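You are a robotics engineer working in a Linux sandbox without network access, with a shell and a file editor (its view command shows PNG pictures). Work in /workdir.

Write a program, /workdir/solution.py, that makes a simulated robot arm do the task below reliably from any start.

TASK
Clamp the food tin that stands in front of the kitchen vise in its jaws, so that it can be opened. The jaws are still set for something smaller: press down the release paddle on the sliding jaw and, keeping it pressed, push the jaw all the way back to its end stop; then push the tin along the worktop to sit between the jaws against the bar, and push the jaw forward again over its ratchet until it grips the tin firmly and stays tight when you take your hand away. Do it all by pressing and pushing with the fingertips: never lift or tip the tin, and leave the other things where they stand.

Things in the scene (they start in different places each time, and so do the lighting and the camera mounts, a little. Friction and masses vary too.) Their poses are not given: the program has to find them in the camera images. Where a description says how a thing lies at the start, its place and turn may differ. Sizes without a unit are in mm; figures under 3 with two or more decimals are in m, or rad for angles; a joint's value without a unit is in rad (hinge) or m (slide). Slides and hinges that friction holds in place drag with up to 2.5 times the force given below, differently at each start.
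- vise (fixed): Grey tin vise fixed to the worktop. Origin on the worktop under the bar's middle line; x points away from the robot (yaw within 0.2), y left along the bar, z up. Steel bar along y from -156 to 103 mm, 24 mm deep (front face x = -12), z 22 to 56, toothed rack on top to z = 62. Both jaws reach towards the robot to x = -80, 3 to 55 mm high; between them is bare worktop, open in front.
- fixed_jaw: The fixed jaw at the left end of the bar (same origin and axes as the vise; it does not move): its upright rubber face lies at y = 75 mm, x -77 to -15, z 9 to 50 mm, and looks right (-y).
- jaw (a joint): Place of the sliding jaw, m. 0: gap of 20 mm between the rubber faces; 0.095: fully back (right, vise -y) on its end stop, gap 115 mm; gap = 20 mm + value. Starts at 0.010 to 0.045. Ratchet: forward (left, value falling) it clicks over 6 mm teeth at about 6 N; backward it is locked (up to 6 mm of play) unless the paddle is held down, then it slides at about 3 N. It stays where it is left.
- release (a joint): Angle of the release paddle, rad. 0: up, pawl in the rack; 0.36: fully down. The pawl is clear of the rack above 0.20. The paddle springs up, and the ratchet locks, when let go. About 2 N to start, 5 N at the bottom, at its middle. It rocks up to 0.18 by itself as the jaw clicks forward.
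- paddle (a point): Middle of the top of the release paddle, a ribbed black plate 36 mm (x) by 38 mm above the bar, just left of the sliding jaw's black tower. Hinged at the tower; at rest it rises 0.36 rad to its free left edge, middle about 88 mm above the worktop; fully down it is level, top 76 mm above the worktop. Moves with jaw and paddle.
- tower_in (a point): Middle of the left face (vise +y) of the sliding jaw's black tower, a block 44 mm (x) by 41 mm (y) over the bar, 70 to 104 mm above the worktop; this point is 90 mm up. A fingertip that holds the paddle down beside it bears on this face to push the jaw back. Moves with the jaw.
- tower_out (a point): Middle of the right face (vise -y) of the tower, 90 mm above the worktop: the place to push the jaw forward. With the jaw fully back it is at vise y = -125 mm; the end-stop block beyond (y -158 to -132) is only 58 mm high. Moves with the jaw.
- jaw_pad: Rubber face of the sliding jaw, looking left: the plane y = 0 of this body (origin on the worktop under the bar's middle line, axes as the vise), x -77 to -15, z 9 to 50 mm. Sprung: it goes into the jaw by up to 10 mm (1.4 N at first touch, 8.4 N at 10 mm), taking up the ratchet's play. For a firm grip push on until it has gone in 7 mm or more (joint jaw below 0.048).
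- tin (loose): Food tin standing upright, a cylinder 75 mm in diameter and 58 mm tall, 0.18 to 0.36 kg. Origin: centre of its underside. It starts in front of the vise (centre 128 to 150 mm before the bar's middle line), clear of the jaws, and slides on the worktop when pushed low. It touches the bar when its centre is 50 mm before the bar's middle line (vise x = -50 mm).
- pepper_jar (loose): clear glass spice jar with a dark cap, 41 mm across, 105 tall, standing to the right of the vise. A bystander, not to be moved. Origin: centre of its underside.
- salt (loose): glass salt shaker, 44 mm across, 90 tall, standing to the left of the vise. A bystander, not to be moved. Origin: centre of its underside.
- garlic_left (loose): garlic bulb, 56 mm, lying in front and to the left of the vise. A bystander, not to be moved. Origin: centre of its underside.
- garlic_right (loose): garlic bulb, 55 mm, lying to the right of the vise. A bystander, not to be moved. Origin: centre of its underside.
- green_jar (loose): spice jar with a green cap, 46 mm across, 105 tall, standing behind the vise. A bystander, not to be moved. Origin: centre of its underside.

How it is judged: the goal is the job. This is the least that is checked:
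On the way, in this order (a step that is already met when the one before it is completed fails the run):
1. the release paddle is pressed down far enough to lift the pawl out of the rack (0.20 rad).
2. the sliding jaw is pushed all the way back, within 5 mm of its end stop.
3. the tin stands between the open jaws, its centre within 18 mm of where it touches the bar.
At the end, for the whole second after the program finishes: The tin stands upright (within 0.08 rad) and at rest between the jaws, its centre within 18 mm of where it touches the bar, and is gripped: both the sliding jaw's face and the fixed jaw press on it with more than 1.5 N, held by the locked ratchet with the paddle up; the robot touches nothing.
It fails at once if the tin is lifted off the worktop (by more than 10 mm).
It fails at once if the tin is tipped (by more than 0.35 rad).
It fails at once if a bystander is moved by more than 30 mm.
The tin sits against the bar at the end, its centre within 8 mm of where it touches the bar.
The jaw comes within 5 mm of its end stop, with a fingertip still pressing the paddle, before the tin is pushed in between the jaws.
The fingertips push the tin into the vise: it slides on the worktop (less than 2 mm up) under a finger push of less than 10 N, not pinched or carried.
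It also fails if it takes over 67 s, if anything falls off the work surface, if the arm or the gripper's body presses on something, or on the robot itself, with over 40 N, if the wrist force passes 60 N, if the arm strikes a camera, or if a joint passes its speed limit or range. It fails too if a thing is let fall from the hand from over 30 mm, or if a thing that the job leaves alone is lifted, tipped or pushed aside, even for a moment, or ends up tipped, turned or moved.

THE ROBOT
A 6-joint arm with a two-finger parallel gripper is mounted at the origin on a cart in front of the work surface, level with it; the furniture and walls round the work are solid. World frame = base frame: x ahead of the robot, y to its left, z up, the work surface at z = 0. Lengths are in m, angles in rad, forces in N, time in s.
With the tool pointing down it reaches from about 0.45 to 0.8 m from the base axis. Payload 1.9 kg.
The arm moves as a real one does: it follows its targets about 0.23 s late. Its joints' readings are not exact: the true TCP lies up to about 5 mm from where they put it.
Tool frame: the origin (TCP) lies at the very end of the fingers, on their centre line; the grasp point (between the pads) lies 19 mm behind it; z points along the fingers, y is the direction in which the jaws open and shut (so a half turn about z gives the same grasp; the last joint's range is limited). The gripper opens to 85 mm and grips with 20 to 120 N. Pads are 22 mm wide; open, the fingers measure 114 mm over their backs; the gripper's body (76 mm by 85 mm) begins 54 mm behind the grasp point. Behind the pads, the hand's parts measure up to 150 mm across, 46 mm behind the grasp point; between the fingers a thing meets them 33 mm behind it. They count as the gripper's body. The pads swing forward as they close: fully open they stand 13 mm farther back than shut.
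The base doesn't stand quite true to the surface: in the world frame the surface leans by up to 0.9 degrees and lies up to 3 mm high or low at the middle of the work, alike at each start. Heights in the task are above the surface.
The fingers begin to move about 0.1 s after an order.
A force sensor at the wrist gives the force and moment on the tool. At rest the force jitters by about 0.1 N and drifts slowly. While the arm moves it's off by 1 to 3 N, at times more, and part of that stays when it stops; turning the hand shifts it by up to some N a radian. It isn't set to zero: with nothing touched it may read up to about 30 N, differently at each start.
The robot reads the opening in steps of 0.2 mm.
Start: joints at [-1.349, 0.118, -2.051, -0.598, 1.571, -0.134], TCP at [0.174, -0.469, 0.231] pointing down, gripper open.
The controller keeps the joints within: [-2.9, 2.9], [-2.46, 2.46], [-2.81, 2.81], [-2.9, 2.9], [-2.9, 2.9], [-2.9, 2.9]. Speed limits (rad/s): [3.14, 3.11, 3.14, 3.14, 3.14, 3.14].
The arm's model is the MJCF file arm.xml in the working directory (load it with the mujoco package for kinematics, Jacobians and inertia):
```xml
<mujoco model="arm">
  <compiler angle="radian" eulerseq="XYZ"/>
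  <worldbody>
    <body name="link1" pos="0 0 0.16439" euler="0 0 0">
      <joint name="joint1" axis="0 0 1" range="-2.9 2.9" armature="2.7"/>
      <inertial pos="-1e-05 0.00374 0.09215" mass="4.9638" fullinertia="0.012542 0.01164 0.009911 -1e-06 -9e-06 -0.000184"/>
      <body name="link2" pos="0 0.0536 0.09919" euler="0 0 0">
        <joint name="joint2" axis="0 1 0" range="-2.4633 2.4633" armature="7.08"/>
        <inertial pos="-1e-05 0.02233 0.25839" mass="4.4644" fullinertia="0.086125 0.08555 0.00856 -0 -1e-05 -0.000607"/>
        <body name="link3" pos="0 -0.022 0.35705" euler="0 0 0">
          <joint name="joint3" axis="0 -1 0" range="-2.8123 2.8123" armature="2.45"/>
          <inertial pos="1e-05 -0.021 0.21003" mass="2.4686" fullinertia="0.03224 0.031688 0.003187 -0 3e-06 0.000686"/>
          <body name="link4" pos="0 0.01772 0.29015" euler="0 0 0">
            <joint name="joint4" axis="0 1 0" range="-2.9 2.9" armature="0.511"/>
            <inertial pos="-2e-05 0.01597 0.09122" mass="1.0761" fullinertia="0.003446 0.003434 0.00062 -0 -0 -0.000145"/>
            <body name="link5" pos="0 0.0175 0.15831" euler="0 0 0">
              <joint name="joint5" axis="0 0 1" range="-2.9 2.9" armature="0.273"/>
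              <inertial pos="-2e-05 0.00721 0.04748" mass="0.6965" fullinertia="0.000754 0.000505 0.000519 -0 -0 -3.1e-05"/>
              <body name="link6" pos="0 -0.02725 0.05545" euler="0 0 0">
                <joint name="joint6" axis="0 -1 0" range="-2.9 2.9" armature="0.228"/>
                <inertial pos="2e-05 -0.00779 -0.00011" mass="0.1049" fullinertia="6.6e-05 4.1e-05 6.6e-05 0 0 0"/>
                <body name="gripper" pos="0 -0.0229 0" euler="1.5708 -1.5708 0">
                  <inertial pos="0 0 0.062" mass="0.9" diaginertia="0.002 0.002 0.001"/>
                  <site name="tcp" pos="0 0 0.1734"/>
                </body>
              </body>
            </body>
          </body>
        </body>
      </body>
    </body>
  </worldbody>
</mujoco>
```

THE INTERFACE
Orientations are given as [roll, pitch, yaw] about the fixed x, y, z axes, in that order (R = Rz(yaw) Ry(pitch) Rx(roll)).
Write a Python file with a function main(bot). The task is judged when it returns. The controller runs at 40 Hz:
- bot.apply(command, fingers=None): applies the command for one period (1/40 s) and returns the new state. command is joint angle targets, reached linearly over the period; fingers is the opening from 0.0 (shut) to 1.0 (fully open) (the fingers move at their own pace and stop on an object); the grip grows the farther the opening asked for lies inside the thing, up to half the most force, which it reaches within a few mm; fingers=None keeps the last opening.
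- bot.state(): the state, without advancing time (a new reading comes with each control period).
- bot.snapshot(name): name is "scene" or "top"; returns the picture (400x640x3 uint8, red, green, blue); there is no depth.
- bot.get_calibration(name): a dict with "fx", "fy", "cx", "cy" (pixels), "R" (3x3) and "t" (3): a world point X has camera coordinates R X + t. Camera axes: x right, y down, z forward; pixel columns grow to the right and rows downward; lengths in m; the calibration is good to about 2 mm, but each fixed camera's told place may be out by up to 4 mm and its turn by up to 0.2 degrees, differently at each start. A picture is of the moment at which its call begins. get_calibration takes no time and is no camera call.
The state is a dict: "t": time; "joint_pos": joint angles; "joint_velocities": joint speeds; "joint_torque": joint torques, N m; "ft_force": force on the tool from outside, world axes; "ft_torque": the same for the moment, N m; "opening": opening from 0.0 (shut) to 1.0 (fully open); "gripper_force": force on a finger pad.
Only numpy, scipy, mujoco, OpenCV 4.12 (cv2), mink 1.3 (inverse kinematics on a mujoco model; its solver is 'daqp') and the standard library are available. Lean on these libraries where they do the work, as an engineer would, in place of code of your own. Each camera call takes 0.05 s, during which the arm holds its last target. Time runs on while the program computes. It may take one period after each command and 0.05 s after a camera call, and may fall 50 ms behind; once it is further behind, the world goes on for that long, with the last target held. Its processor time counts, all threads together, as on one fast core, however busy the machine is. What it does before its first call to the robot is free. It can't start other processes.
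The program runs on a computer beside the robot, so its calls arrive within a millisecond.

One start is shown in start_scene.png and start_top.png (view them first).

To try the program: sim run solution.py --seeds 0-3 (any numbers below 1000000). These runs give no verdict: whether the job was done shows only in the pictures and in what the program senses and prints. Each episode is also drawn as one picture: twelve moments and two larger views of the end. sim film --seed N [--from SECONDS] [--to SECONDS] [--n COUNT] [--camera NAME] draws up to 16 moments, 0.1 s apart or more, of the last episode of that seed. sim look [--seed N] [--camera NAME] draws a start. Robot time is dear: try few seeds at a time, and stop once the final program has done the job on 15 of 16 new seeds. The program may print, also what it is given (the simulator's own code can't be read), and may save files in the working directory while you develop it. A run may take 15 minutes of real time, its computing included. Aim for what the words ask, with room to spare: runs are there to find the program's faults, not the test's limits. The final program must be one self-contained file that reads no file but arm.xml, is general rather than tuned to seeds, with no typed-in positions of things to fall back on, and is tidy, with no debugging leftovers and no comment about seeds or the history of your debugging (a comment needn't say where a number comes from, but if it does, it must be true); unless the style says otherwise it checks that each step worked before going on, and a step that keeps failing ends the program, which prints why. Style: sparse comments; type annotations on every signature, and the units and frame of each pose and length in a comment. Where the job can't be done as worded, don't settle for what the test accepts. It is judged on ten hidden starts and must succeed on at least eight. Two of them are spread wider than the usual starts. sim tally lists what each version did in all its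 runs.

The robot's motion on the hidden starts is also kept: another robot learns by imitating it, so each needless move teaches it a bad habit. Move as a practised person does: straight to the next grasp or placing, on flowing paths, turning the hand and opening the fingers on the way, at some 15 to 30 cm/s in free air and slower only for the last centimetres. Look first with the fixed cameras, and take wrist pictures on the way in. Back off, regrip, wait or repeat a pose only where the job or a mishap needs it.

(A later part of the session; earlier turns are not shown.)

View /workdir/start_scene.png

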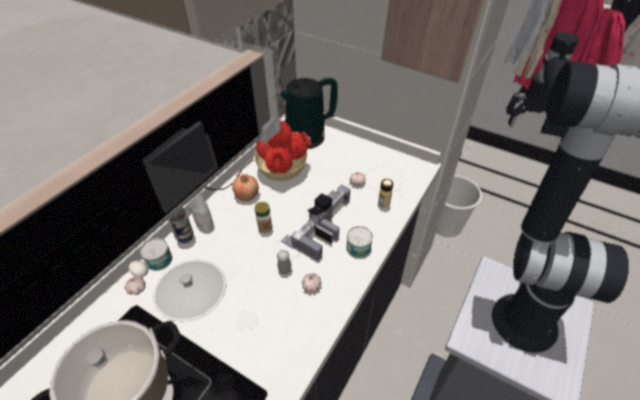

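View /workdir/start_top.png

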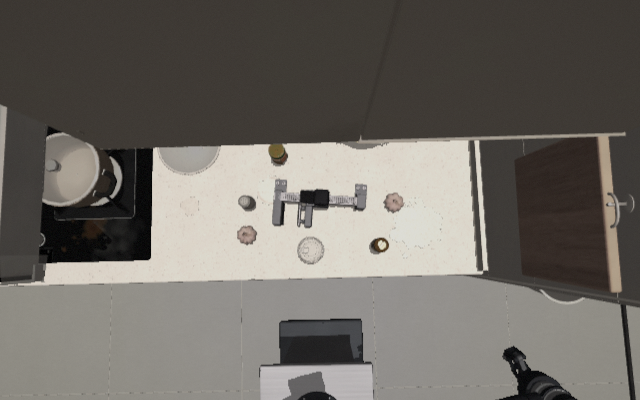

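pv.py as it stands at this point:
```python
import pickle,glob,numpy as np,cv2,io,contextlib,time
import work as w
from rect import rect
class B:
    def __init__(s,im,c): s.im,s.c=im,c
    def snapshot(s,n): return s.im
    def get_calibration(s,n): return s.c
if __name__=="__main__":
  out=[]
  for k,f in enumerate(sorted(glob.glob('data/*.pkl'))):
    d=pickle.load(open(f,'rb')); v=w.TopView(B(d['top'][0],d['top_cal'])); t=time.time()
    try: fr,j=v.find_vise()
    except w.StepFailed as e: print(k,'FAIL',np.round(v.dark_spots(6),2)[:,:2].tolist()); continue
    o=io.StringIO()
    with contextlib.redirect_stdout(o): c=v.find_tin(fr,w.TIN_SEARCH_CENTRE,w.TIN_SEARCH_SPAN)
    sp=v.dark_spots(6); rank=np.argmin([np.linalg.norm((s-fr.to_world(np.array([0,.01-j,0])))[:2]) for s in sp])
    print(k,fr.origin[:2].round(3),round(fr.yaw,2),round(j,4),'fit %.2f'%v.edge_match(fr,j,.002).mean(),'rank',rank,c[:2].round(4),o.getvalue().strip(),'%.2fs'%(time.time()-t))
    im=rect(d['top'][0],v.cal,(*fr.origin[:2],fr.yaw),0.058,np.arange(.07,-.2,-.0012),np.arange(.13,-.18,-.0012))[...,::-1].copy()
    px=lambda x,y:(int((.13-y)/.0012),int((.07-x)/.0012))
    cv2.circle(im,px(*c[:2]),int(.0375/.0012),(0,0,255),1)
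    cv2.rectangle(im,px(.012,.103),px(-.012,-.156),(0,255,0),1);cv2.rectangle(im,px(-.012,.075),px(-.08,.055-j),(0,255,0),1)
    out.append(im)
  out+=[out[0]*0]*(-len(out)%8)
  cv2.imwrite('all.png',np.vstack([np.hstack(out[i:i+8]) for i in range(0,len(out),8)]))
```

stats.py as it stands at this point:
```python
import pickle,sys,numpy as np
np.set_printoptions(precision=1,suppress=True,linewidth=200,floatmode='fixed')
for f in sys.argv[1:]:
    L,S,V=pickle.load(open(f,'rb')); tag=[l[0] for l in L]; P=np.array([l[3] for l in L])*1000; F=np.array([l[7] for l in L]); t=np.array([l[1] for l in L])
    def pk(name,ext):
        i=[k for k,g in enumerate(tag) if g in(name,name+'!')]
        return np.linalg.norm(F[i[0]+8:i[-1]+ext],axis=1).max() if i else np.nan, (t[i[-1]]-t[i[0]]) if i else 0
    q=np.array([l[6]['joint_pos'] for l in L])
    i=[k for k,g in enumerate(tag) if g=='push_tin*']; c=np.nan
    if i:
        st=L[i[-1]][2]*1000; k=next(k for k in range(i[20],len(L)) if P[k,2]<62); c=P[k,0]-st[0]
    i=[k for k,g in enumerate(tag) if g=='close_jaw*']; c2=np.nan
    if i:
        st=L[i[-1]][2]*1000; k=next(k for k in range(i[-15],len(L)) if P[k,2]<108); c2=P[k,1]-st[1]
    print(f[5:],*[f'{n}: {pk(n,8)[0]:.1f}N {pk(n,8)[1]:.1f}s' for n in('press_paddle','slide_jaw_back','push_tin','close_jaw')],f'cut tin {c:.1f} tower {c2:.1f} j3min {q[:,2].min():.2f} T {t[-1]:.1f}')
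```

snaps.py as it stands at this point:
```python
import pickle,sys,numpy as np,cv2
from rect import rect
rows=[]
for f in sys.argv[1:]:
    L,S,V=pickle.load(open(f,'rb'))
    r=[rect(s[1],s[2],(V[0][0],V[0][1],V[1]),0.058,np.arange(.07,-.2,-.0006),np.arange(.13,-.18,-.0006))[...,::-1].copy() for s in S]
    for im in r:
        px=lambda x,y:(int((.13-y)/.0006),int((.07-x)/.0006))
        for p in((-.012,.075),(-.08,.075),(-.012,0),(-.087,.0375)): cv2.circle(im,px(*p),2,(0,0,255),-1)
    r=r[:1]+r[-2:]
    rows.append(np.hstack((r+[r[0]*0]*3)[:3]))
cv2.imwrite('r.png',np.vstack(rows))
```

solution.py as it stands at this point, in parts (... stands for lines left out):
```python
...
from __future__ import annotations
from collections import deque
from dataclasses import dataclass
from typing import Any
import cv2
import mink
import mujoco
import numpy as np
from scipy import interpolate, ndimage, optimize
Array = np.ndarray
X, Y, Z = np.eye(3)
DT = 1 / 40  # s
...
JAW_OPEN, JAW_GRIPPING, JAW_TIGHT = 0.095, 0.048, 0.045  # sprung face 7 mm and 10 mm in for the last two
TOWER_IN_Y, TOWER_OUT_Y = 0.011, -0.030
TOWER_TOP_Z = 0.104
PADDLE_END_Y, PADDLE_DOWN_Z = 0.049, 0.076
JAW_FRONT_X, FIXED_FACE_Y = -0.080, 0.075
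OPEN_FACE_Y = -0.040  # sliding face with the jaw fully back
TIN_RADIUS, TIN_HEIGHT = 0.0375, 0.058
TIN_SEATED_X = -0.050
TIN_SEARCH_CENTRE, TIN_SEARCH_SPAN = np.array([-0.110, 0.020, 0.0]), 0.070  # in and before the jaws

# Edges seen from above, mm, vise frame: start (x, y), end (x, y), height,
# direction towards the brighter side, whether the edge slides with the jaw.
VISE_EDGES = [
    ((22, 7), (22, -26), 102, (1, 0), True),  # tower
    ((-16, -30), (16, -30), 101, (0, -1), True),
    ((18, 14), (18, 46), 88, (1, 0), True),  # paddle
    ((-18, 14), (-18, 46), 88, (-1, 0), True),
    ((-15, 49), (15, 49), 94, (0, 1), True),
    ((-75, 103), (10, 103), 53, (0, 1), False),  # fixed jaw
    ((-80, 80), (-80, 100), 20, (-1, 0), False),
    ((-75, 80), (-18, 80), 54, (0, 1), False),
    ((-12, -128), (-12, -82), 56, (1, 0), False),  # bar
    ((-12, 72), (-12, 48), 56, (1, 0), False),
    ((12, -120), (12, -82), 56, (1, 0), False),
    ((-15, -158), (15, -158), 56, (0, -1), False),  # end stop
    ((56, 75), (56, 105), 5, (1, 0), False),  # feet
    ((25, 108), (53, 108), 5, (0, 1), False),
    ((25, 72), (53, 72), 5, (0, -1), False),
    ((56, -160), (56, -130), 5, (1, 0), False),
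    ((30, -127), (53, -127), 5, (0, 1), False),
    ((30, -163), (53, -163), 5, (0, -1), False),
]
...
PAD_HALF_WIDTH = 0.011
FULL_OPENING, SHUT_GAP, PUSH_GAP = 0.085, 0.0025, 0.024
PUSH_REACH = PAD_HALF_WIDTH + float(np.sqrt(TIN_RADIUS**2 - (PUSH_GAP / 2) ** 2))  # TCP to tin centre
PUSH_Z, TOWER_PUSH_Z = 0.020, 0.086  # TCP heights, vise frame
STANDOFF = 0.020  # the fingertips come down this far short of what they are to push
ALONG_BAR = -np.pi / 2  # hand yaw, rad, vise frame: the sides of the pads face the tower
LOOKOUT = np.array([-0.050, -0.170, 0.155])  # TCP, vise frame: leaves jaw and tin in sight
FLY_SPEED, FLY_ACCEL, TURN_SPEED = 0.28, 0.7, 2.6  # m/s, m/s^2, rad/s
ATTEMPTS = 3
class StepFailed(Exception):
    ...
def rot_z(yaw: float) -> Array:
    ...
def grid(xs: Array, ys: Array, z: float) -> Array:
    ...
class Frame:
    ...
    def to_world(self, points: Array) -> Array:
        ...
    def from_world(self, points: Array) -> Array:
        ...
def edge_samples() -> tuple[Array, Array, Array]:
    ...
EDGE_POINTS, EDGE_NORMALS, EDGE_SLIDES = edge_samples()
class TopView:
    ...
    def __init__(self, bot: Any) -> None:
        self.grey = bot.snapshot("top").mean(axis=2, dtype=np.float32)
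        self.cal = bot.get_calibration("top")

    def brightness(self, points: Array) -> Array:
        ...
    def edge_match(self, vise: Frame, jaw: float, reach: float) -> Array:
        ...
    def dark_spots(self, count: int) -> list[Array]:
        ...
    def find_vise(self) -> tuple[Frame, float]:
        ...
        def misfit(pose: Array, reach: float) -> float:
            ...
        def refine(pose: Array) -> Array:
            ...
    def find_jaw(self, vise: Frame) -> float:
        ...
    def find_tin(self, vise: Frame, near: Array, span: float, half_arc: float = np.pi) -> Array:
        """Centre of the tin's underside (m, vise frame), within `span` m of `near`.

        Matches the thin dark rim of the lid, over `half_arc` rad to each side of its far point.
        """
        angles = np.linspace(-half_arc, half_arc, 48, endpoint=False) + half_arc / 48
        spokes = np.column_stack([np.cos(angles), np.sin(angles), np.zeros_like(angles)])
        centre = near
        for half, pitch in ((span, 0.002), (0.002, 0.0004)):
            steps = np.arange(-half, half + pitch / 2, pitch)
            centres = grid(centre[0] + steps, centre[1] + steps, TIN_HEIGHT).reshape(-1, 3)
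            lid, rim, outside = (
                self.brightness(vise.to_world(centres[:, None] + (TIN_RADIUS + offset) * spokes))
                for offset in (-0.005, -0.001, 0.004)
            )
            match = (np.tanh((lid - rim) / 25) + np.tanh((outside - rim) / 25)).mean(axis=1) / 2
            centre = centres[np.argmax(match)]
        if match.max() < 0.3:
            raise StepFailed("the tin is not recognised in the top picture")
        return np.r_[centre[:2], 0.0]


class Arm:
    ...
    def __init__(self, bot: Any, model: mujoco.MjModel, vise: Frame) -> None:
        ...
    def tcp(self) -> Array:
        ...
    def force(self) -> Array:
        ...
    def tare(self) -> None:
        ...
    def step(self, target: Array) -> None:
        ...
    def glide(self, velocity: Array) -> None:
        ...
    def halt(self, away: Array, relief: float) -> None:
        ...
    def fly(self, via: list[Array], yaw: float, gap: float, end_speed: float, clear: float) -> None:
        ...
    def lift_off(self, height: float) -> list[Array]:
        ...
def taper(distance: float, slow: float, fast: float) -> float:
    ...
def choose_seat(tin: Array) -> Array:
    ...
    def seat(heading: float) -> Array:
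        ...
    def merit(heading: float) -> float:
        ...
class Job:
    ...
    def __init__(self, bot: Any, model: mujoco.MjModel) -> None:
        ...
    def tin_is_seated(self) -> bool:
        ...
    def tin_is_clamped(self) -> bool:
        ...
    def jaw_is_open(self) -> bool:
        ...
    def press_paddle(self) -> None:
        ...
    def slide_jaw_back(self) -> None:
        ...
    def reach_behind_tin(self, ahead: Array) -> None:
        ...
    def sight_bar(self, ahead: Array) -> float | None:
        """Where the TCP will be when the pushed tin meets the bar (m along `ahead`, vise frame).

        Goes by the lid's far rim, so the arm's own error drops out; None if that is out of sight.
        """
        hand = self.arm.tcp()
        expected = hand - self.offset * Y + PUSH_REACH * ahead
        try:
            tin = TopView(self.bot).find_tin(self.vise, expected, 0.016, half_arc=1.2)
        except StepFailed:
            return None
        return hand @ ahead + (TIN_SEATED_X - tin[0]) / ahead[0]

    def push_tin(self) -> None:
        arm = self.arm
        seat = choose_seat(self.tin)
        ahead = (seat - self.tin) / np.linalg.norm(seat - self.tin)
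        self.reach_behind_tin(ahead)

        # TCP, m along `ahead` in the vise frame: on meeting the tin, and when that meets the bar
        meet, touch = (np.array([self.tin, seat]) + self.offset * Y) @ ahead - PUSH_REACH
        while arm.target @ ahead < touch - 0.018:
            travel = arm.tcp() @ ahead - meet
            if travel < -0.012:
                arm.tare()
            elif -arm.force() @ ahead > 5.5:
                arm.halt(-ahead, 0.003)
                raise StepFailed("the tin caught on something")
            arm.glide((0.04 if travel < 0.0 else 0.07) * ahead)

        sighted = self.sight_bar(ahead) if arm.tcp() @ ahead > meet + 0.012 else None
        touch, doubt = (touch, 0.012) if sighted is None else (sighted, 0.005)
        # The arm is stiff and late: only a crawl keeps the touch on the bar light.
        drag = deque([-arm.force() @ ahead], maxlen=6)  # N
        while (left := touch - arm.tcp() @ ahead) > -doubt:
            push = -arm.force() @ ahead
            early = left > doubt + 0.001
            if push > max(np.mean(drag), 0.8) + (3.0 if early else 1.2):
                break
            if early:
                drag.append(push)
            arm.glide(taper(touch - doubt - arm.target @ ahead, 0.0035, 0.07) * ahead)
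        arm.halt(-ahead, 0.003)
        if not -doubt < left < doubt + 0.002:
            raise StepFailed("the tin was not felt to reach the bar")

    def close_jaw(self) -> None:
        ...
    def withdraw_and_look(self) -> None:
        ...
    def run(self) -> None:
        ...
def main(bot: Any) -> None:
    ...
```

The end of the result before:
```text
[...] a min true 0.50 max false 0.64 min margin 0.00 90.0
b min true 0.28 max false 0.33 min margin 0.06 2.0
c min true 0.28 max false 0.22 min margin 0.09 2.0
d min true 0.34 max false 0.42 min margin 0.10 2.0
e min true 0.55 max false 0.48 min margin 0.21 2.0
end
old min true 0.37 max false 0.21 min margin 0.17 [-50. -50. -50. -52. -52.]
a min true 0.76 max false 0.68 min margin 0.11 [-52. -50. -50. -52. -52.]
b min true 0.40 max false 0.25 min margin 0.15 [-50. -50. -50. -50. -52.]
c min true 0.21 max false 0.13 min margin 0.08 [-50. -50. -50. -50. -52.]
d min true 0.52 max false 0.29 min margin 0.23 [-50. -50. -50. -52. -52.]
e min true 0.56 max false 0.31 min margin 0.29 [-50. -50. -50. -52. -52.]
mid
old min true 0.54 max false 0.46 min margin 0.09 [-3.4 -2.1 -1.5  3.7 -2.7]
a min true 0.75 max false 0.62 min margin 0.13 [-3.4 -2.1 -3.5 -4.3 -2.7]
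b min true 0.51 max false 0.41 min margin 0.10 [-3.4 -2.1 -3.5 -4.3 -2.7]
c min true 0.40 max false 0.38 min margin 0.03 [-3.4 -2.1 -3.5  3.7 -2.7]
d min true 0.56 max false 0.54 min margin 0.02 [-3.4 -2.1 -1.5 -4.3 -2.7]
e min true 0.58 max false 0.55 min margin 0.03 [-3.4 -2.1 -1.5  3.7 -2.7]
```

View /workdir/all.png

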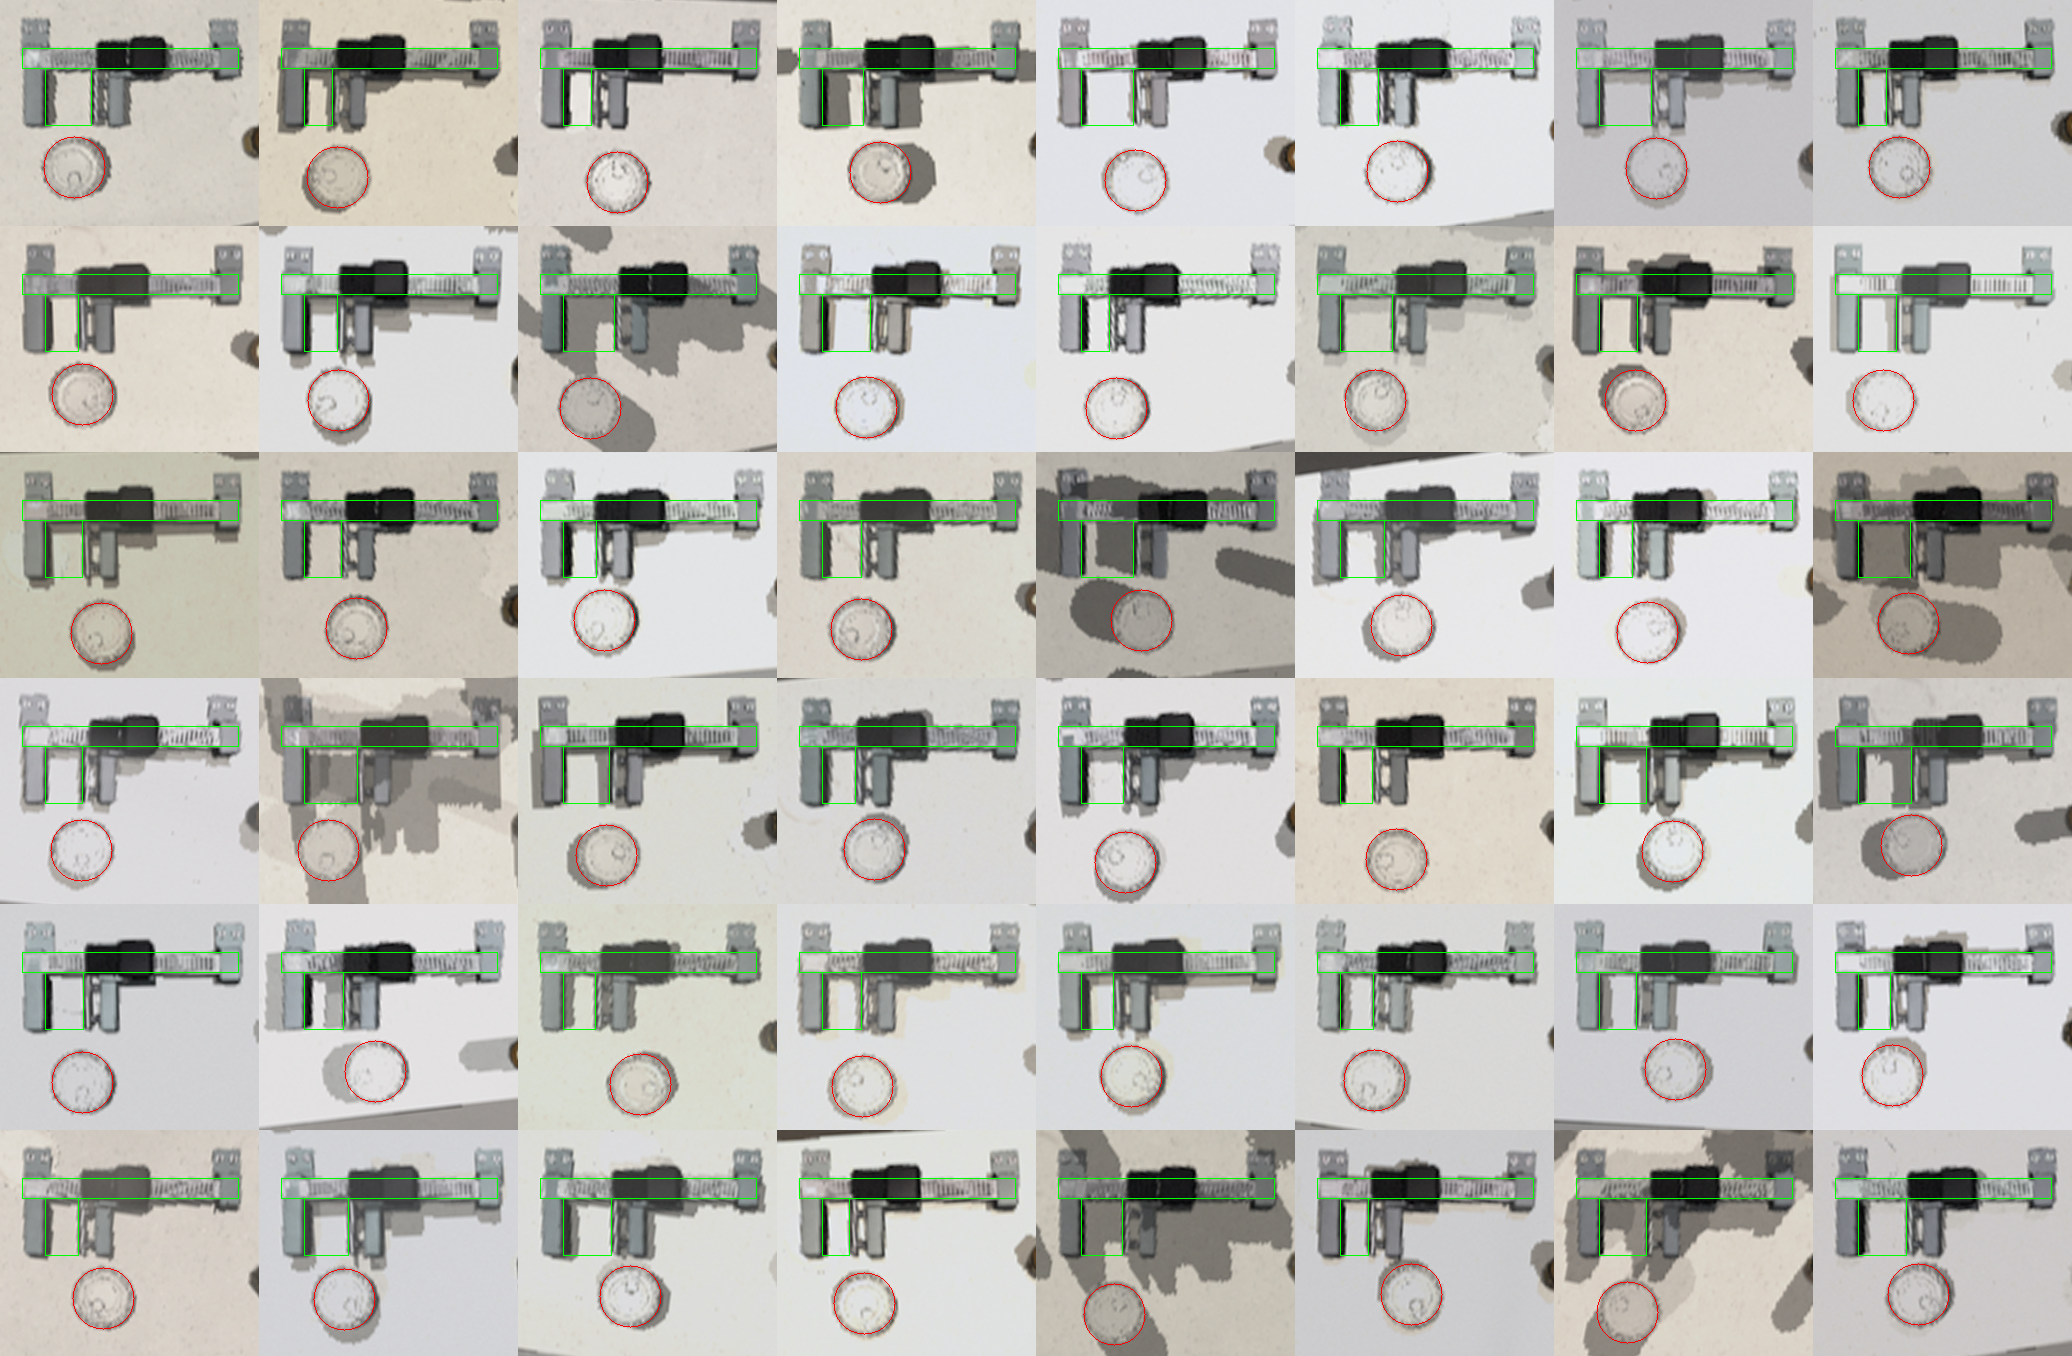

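```bash
cd /workdir; python - <<'E'
s=open('work.py').read()
def R(x,y):
    global s
    assert s.count(x)==1,x
    s=s.replace(x,y)
R('''            lid, rim, outside = (
                self.brightness(vise.to_world(centres[:, None] + (TIN_RADIUS + offset) * spokes))
                for offset in (-0.005, -0.001, 0.004)
            )
            match = (np.tanh((lid - rim) / 25) + np.tanh((outside - rim) / 25)).mean(axis=1) / 2
''','''            rim, *beside = (
                self.brightness(vise.to_world(centres[:, None] + (TIN_RADIUS + offset) * spokes))
                for offset in (-0.001, -0.010, -0.005, 0.004)
            )
            match = np.tanh((np.array(beside) - rim) / 20).mean(axis=(0, 2))
''')
R("if match.max() < 0.3:","if match.max() < 0.35:")
R("> -0.42:","> -0.4:")
R('''        self.grey = bot.snapshot("top").mean(axis=2, dtype=np.float32)
''','''        grey = bot.snapshot("top").mean(axis=2, dtype=np.float32)
        self.grey = grey * (220 / np.percentile(grey[::4, ::4], 95))  # evens out the lighting
''')
R("expected, 0.016, half_arc","expected, 0.018, half_arc")
R("[-0.110, 0.020, 0.0]","[-0.110, 0.016, 0.0]")
R("while (left := touch - arm.tcp() @ ahead) > -doubt:","while (left := touch - arm.tcp() @ ahead) > -0.014:")
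R("if not -doubt < left < doubt + 0.002:","if not -0.014 < left < doubt + 0.003:")
open('work.py','w').write(s)
E
python pv.py | awk '{for(i=1;i<=NF;i++){if($i=="fit")a=$(i+1);if($i=="match")b=$(i+1);if($i=="rank")r=$(i+1)} printf "%s:%s/%.2f/%s ", $1,a,b,r}'; echo
grep -v '# DEV' work.py > solution.py; sed -i "s/push_tin\*/reach_behind_tin*/" stats.py; rm logs/s_*; cat work.py tail.py > dev.py; for s in 15 21 25 33 34 38; do sim run dev.py --seeds $s | grep -v -e drawn -e 'jaw match' -e '1 run'; done; python stats.py logs/s_*; python snaps.py logs/s_*
```

View /workdir/r.png

```text
0:0.77/0.73/0 1:0.77/0.76/0 2:0.84/0.84/0 3:0.73/0.77/0 4:0.79/0.79/0 5:0.64/0.90/0 6:0.72/0.75/0 7:0.82/0.72/0 8:0.73/0.82/0 9:0.77/0.89/0 10:0.74/0.64/0 11:0.75/0.87/0 12:0.74/0.78/0 13:0.78/0.65/0 14:0.67/0.69/0 15:0.72/0.70/0 16:0.78/0.80/0 17:0.83/0.77/0 18:0.70/0.90/0 19:0.76/0.88/0 20:0.60/0.70/0 21:0.57/0.76/0 22:0.67/0.87/0 23:0.68/0.73/0 24:0.72/0.73/0 25:0.58/0.71/0 26:0.75/0.74/0 27:0.80/0.79/0 28:0.78/0.80/0 29:0.83/0.58/0 30:0.72/0.79/0 31:0.66/0.56/0 32:0.71/0.88/0 33:0.64/0.75/0 34:0.68/0.69/0 35:0.69/0.77/0 36:0.71/0.87/0 37:0.75/0.80/0 38:0.72/0.74/0 39:0.74/0.76/0 40:0.75/0.73/0 41:0.65/0.87/0 42:0.73/0.86/0 43:0.82/0.77/0 44:0.74/0.64/0 45:0.81/0.70/0 46:0.65/0.67/0 47:0.75/0.87/0 
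seed 15: ran (18.48 s, 0.31 s of it while the program computed)
  peaks (forces smoothed over 0.04 s; joint_speed as a share of its limit): {'wrist_N': 32.01, 'joint_speed': 0.49}
  printed:
    tin match 0.7043865
    Frame(origin=array([ 0.61180862, -0.1002047 ,  0.        ]), yaw=np.float64(-0.0026818504418866886)) 0.02499866204756576 [-0.1396  0.0452  0.    ]
    bottom 0.07246655795090284
    stop offset -0.009312838783575347
    jaw open 0.096
    tin match 0.87786186
    seen-pred [-0.0044     -0.0028     -0.02107844] head [ 0.92866464 -0.37092047  0.        ]
    bar left 0.002578806264518646 drag 0.6616063990635004
    closed 0.00033487777379896666 [ 16.23116109 -22.3928411  -14.82522983]
    tin match 0.70276254
    end 0.049 [-0.0504  0.0384  0.    ]
    The tin is clamped.
    logs/s_0.61_-0.10_-0.00.pkl
seed 21: ran (19.48 s, 0.33 s of it while the program computed)
  peaks (forces smoothed over 0.04 s; joint_speed as a share of its limit): {'wrist_N': 24.42, 'joint_speed': 0.72}
  printed:
    tin match 0.76104873
    Frame(origin=array([0.70961911, 0.03688592, 0.        ]), yaw=np.float64(-0.13159560912589052)) 0.0321150876108844 [-0.138   0.0028  0.    ]
    bottom 0.073957318010799
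    stop offset -0.01129085888348344
    jaw open 0.0965
    tin match 0.878749
    seen-pred [-0.002      -0.0028     -0.01989408] head [0.99156189 0.12963414 0.        ]
    bar left 0.0018346088986715553 drag 0.7307830505187382
    closed 0.00020279925080962657 [ -8.64402357 -21.41540368   7.25744873]
    tin match 0.54407537
    end 0.0495 [-0.0512  0.032   0.    ]
    The tin is clamped.
    logs/s_0.71_0.04_-0.13.pkl
seed 25: ran (20.92 s, 0.32 s of it while the program computed)
  peaks (forces smoothed over 0.04 s; joint_speed as a share of its limit): {'wrist_N': 22.5, 'joint_speed': 0.44}
  printed:
    tin match 0.705628
    Frame(origin=array([0.62004229, 0.03326534, 0.        ]), yaw=np.float64(-0.010638476751802066)) 0.0431313530092736 [-0.1376  0.0468  0.    ]
    bottom 0.07417692220487168
    stop offset -0.004496885407125478
    jaw open 0.0955
    tin match 0.50610924
    seen-pred [ 0.0008     -0.0036     -0.01981898] head [ 0.91712082 -0.39860933  0.        ]
    bar left -0.006156845614612827 drag 0.39533144239679324
    closed 7.025904597976473e-05 [  6.43097872 -21.79159314   1.78941479]
    tin match 0.56992227
    end 0.0485 [-0.0528  0.0388  0.    ]
    The tin is clamped.
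    logs/s_0.62_0.03_-0.01.pkl
seed 33: ran (19.26 s, 0.31 s of it while the program computed)
  peaks (forces smoothed over 0.04 s; joint_speed as a share of its limit): {'wrist_N': 26.69, 'joint_speed': 0.75}
  printed:
    tin match 0.7511946
    Frame(origin=array([0.57737597, 0.08071808, 0.        ]), yaw=np.float64(-0.11863516435413438)) 0.026059541026405342 [-0.1316 -0.0096  0.    ]
    bottom 0.0752204127134968
    stop offset -0.006566579291890293
    jaw open 0.0965
    tin match 0.831677
    seen-pred [-0.0032     -0.0056     -0.02004739] head [0.91712082 0.39860933 0.        ]
    bar left 0.0014009393786345442 drag 1.2976080442774818
    closed 0.00010261305721091796 [-11.76023143 -22.05465048   7.1889528 ]
    tin match 0.5831208
    end 0.05 [-0.0496  0.0332  0.    ]
    The tin is clamped.
    logs/s_0.58_0.08_-0.12.pkl
seed 34: ran (18.87 s, 0.32 s of it while the program computed)
  peaks (forces smoothed over 0.04 s; joint_speed as a share of its limit): {'wrist_N': 23.99, 'joint_speed': 0.66}
  printed:
    tin match 0.7710363
    Frame(origin=array([0.65991181, 0.04246426, 0.        ]), yaw=np.float64(0.13013608283790876)) 0.025849043041428627 [-0.1492  0.0268  0.    ]
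    bottom 0.07435503391523077
    stop offset -0.0024971272677637713
    jaw open 0.096
    tin match 0.8795472
    seen-pred [-0.0068     -0.0028     -0.01990224] head [ 0.99980001 -0.01999867  0.        ]
    bar left 0.0016973553172225236 drag 0.5355045690309607
    closed 0.00020735013171939431 [  9.55427439 -21.59903687  -4.91911034]
    tin match 0.6251142
    end 0.049 [-0.0504  0.0332  0.    ]
    The tin is clamped.
    logs/s_0.66_0.04_0.13.pkl
seed 38: ran (19.12 s, 0.29 s of it while the program computed)
  peaks (forces smoothed over 0.04 s; joint_speed as a share of its limit): {'wrist_N': 31.94, 'joint_speed': 0.84}
  printed:
    tin match 0.7430494
    Frame(origin=array([ 0.59262172, -0.09175756,  0.        ]), yaw=np.float64(0.05579688168532439)) 0.023764723577914662 [-0.1292 -0.0164  0.    ]
    bottom 0.07283023824995985
    stop offset -0.008349439624028732
    jaw open 0.094
    tin match 0.8860145
    seen-pred [ 0.0012     -0.0056     -0.01993647] head [0.86280707 0.50553334 0.        ]
    bar left 0.000920456682733023 drag 0.9998200441037444
    closed 0.0002048916770607534 [ 15.49075756 -21.64524146 -15.1362474 ]
    tin match 0.6822077
    end 0.049 [-0.05    0.0328  0.    ]
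    The tin is clamped.
    logs/s_0.59_-0.09_0.06.pkl
s_0.58_0.08_-0.12.pkl press_paddle: 19.4N 1.9s slide_jaw_back: 19.4N 2.4s push_tin: 8.2N 3.7s close_jaw: 27.2N 2.1s cut tin 2.1 tower 5.5 j3min -2.66 T 17.8
s_0.59_-0.09_0.06.pkl press_paddle: 17.7N 2.0s slide_jaw_back: 27.4N 2.4s push_tin: 6.2N 3.8s close_jaw: 33.0N 2.0s cut tin 2.0 tower 4.6 j3min -2.47 T 17.7
s_0.61_-0.10_-0.00.pkl press_paddle: 17.1N 2.1s slide_jaw_back: 29.5N 2.4s push_tin: 6.6N 3.5s close_jaw: 33.1N 2.0s cut tin 3.9 tower 4.6 j3min -2.56 T 17.0
s_0.62_0.03_-0.01.pkl press_paddle: 17.4N 1.9s slide_jaw_back: 22.8N 2.1s push_tin: 5.2N 5.9s close_jaw: 23.7N 2.1s cut tin 2.5 tower 5.5 j3min -2.49 T 19.4
s_0.66_0.04_0.13.pkl press_paddle: 18.5N 1.9s slide_jaw_back: 23.7N 2.0s push_tin: 6.4N 3.9s close_jaw: 25.1N 2.1s cut tin 3.8 tower 7.4 j3min -2.45 T 17.4
s_0.71_0.04_-0.13.pkl press_paddle: 14.9N 1.9s slide_jaw_back: 18.7N 2.7s push_tin: 5.6N 3.6s close_jaw: 24.9N 2.2s cut tin 2.3 tower 7.1 j3min -2.24 T 18.0
```

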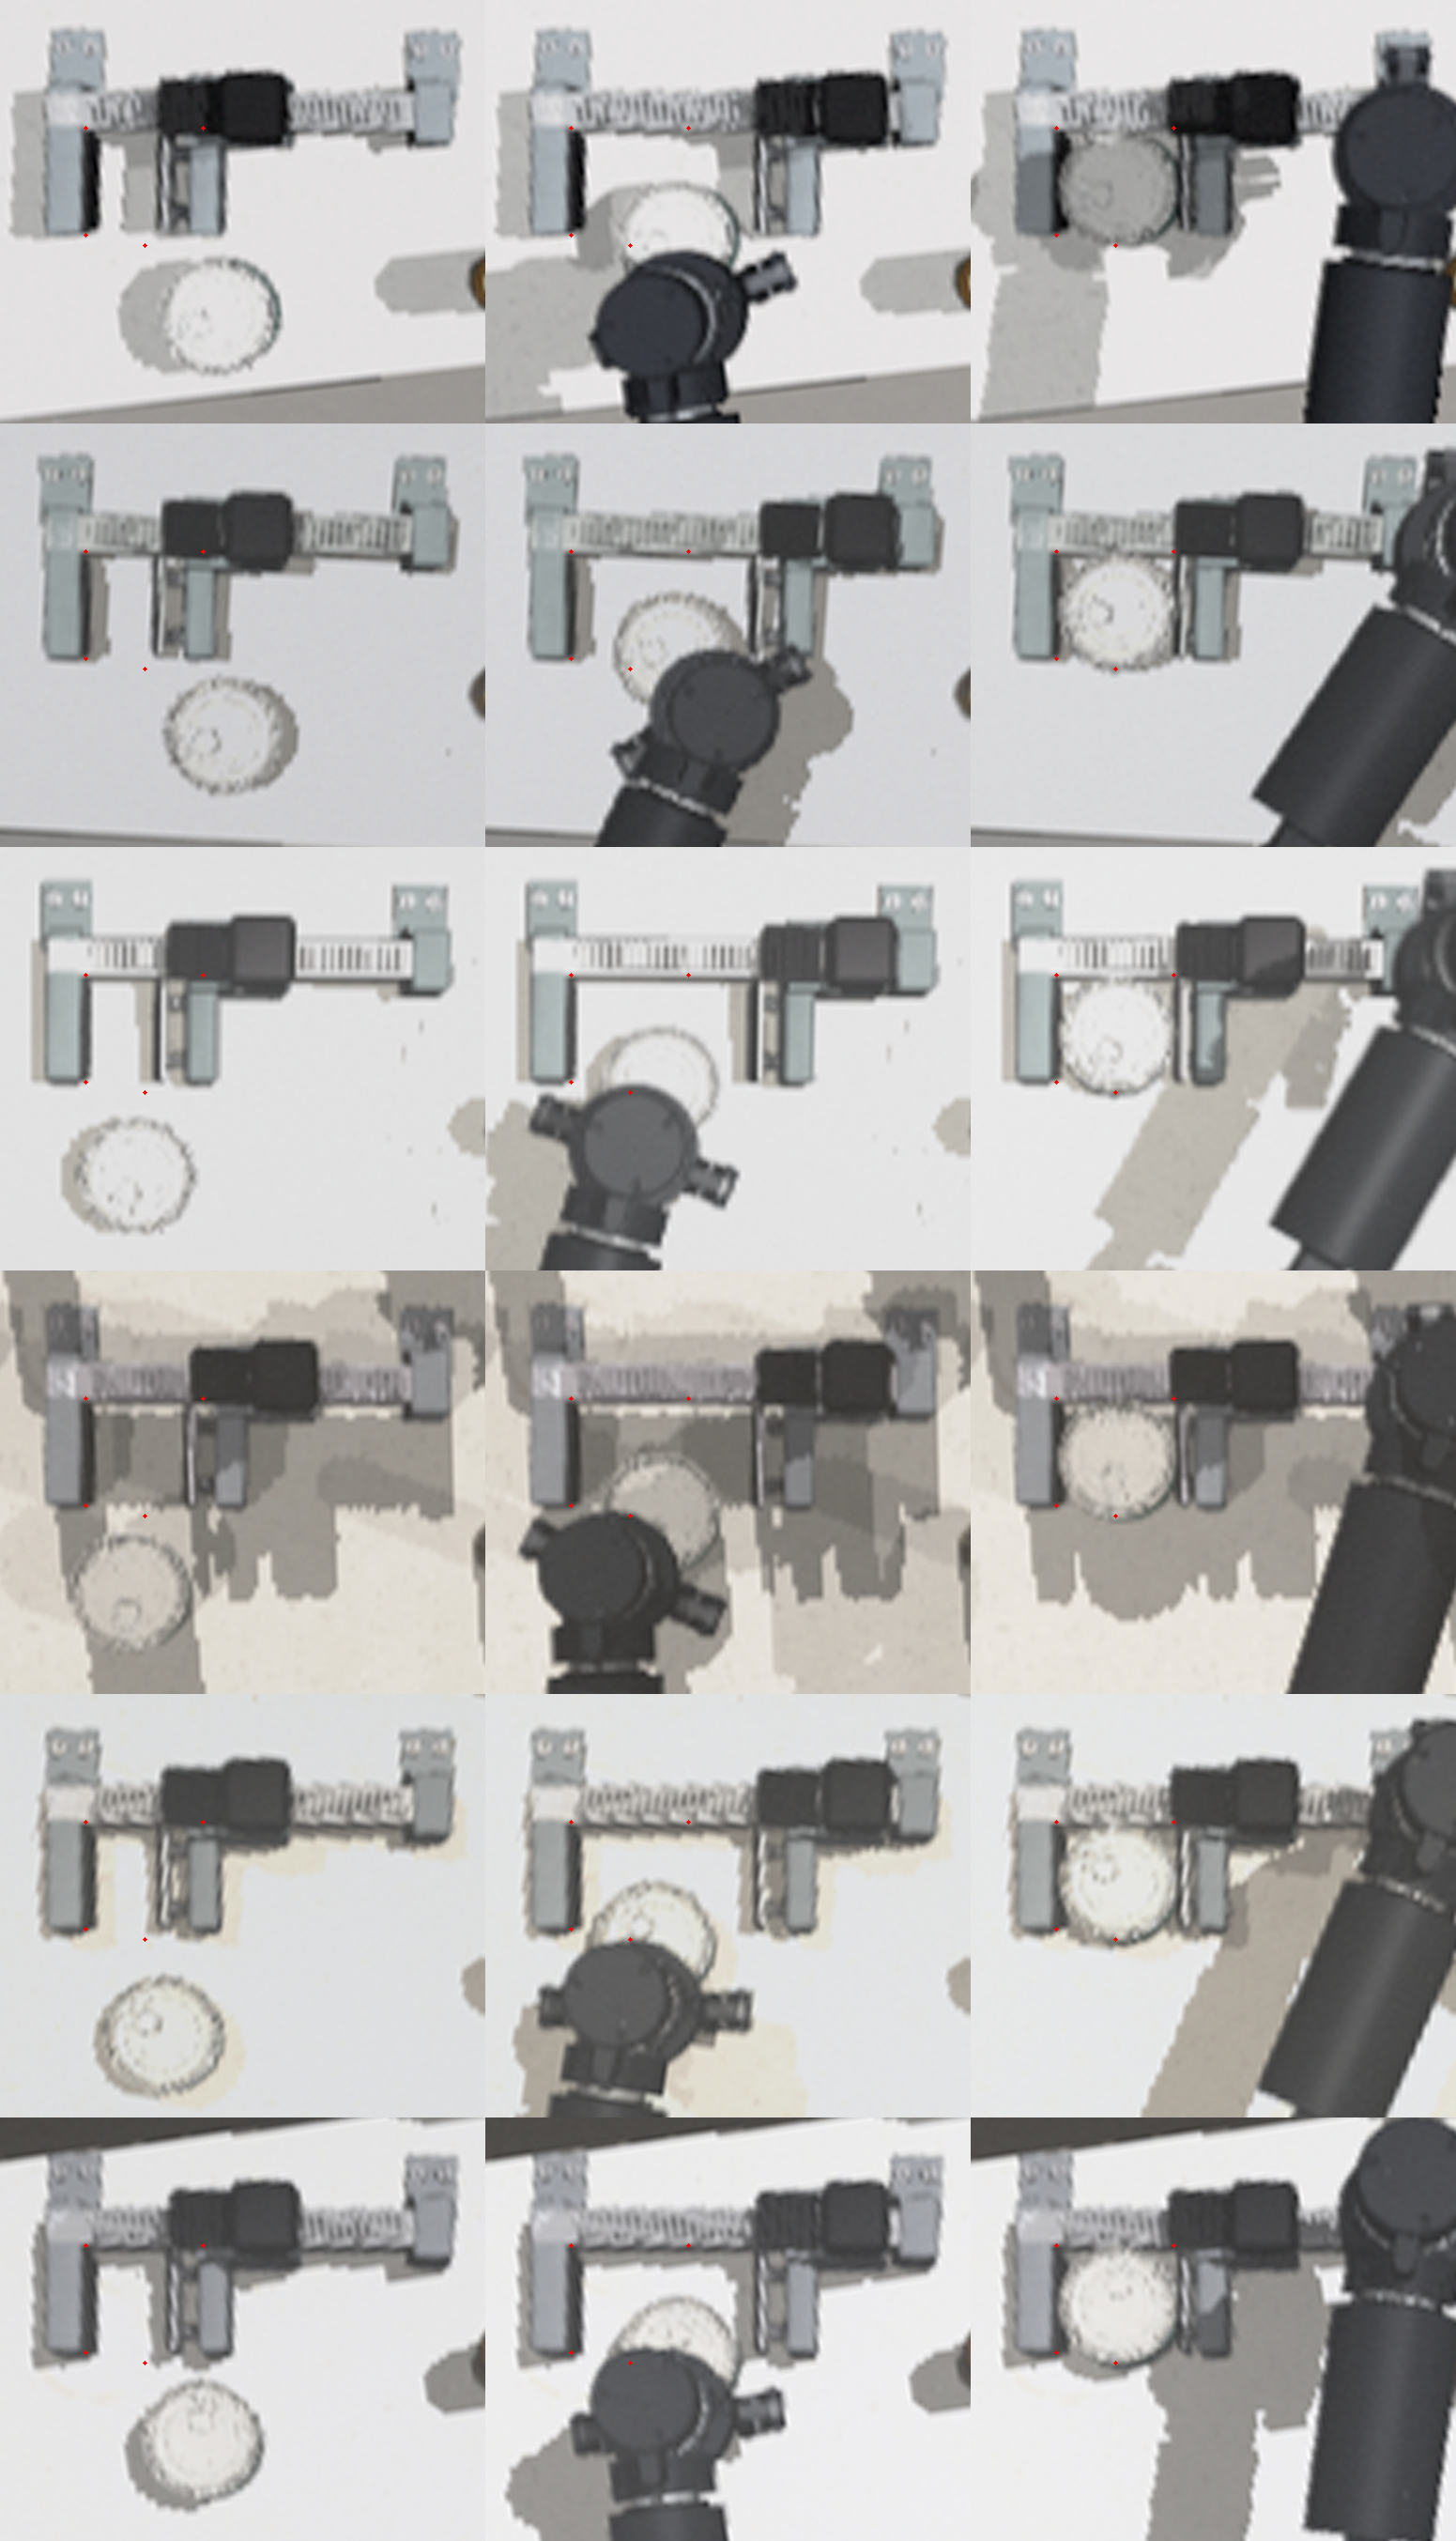

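```bash
cd /workdir; python - <<'E'
import pickle,numpy as np,glob
np.set_printoptions(precision=1,suppress=True,linewidth=200,floatmode='fixed')
for f in sorted(glob.glob('logs/s_*')):
    L=pickle.load(open(f,'rb'))[0]; i=[k for k,l in enumerate(L) if l[0]=='push_tin']; F=np.array([l[7] for l in L]); n=np.linalg.norm(F,axis=1)
    print(f,'slide max',n[i[12]:i[-3]].max().round(1),'base',F[i[-20]:i[-5]].mean(0),'touch',n[i[-3]:i[-1]+10])
    if '0.58' in f: print(F[i[0]:i[-1]:8].T); print(F[i[-3]:i[-1]+10].T)
E
```

```text
logs/s_0.58_0.08_-0.12.pkl slide max 2.5 base [-1.1 -0.7  1.6] touch [2.1 2.5 4.8 6.6 8.1 8.2 8.2 8.1 7.1 1.0 1.2 0.9]
[[-0.2 -0.4  0.1  0.1 -0.5 -0.2 -0.9  0.0 -0.3 -0.8 -0.9 -0.9 -1.1 -1.1 -0.9 -1.1 -0.9 -1.1 -1.0]
 [-0.3  0.1  0.6 -0.2 -0.7  0.0 -0.5 -0.1 -0.6 -0.4 -0.4 -0.5 -0.8 -1.0 -0.6 -0.9 -0.6 -0.8 -0.7]
 [-0.5  0.2  0.2 -0.2 -0.4 -1.1 -0.8 -0.8 -0.2 -0.8  1.1  1.4  1.6  1.5  1.8  1.6  1.6  1.6  1.7]]
[[-1.0 -1.3 -3.1 -4.2 -5.2 -5.4 -5.3 -5.2 -3.8  0.9  1.1  0.9]
 [-0.7 -1.0 -1.3 -2.0 -2.4 -2.4 -2.4 -2.5 -2.4 -0.0  0.0 -0.1]
 [ 1.7  1.9  3.4  4.6  5.7  5.8  5.8  5.7  5.5  0.3  0.4 -0.1]]
logs/s_0.59_-0.09_0.06.pkl slide max 2.3 base [-0.9 -0.6  1.5] touch [1.9 1.9 3.4 5.0 6.0 6.0 6.2 6.2 6.1 4.8 1.1 1.1]
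logs/s_0.61_-0.10_-0.00.pkl slide max 1.7 base [-0.7  0.2  1.0] touch [1.0 1.9 3.2 5.0 6.1 6.5 6.5 6.6 5.1 1.0 0.9 0.7]
logs/s_0.62_0.03_-0.01.pkl slide max 2.5 base [-0.6  0.1 -0.2] touch [1.3 1.8 2.7 3.7 4.8 5.2 5.2 5.0 4.6 1.6 0.9 0.9]
logs/s_0.66_0.04_0.13.pkl slide max 2.6 base [-0.4 -0.4 -0.8] touch [0.8 2.0 2.9 4.4 5.6 6.4 5.8 5.8 4.6 0.8 1.0 0.7]
logs/s_0.71_0.04_-0.13.pkl slide max 2.2 base [-0.7 -0.2 -0.1] touch [0.9 1.0 2.5 3.5 5.1 5.5 5.4 5.6 3.7 0.5 0.7 0.1]
```

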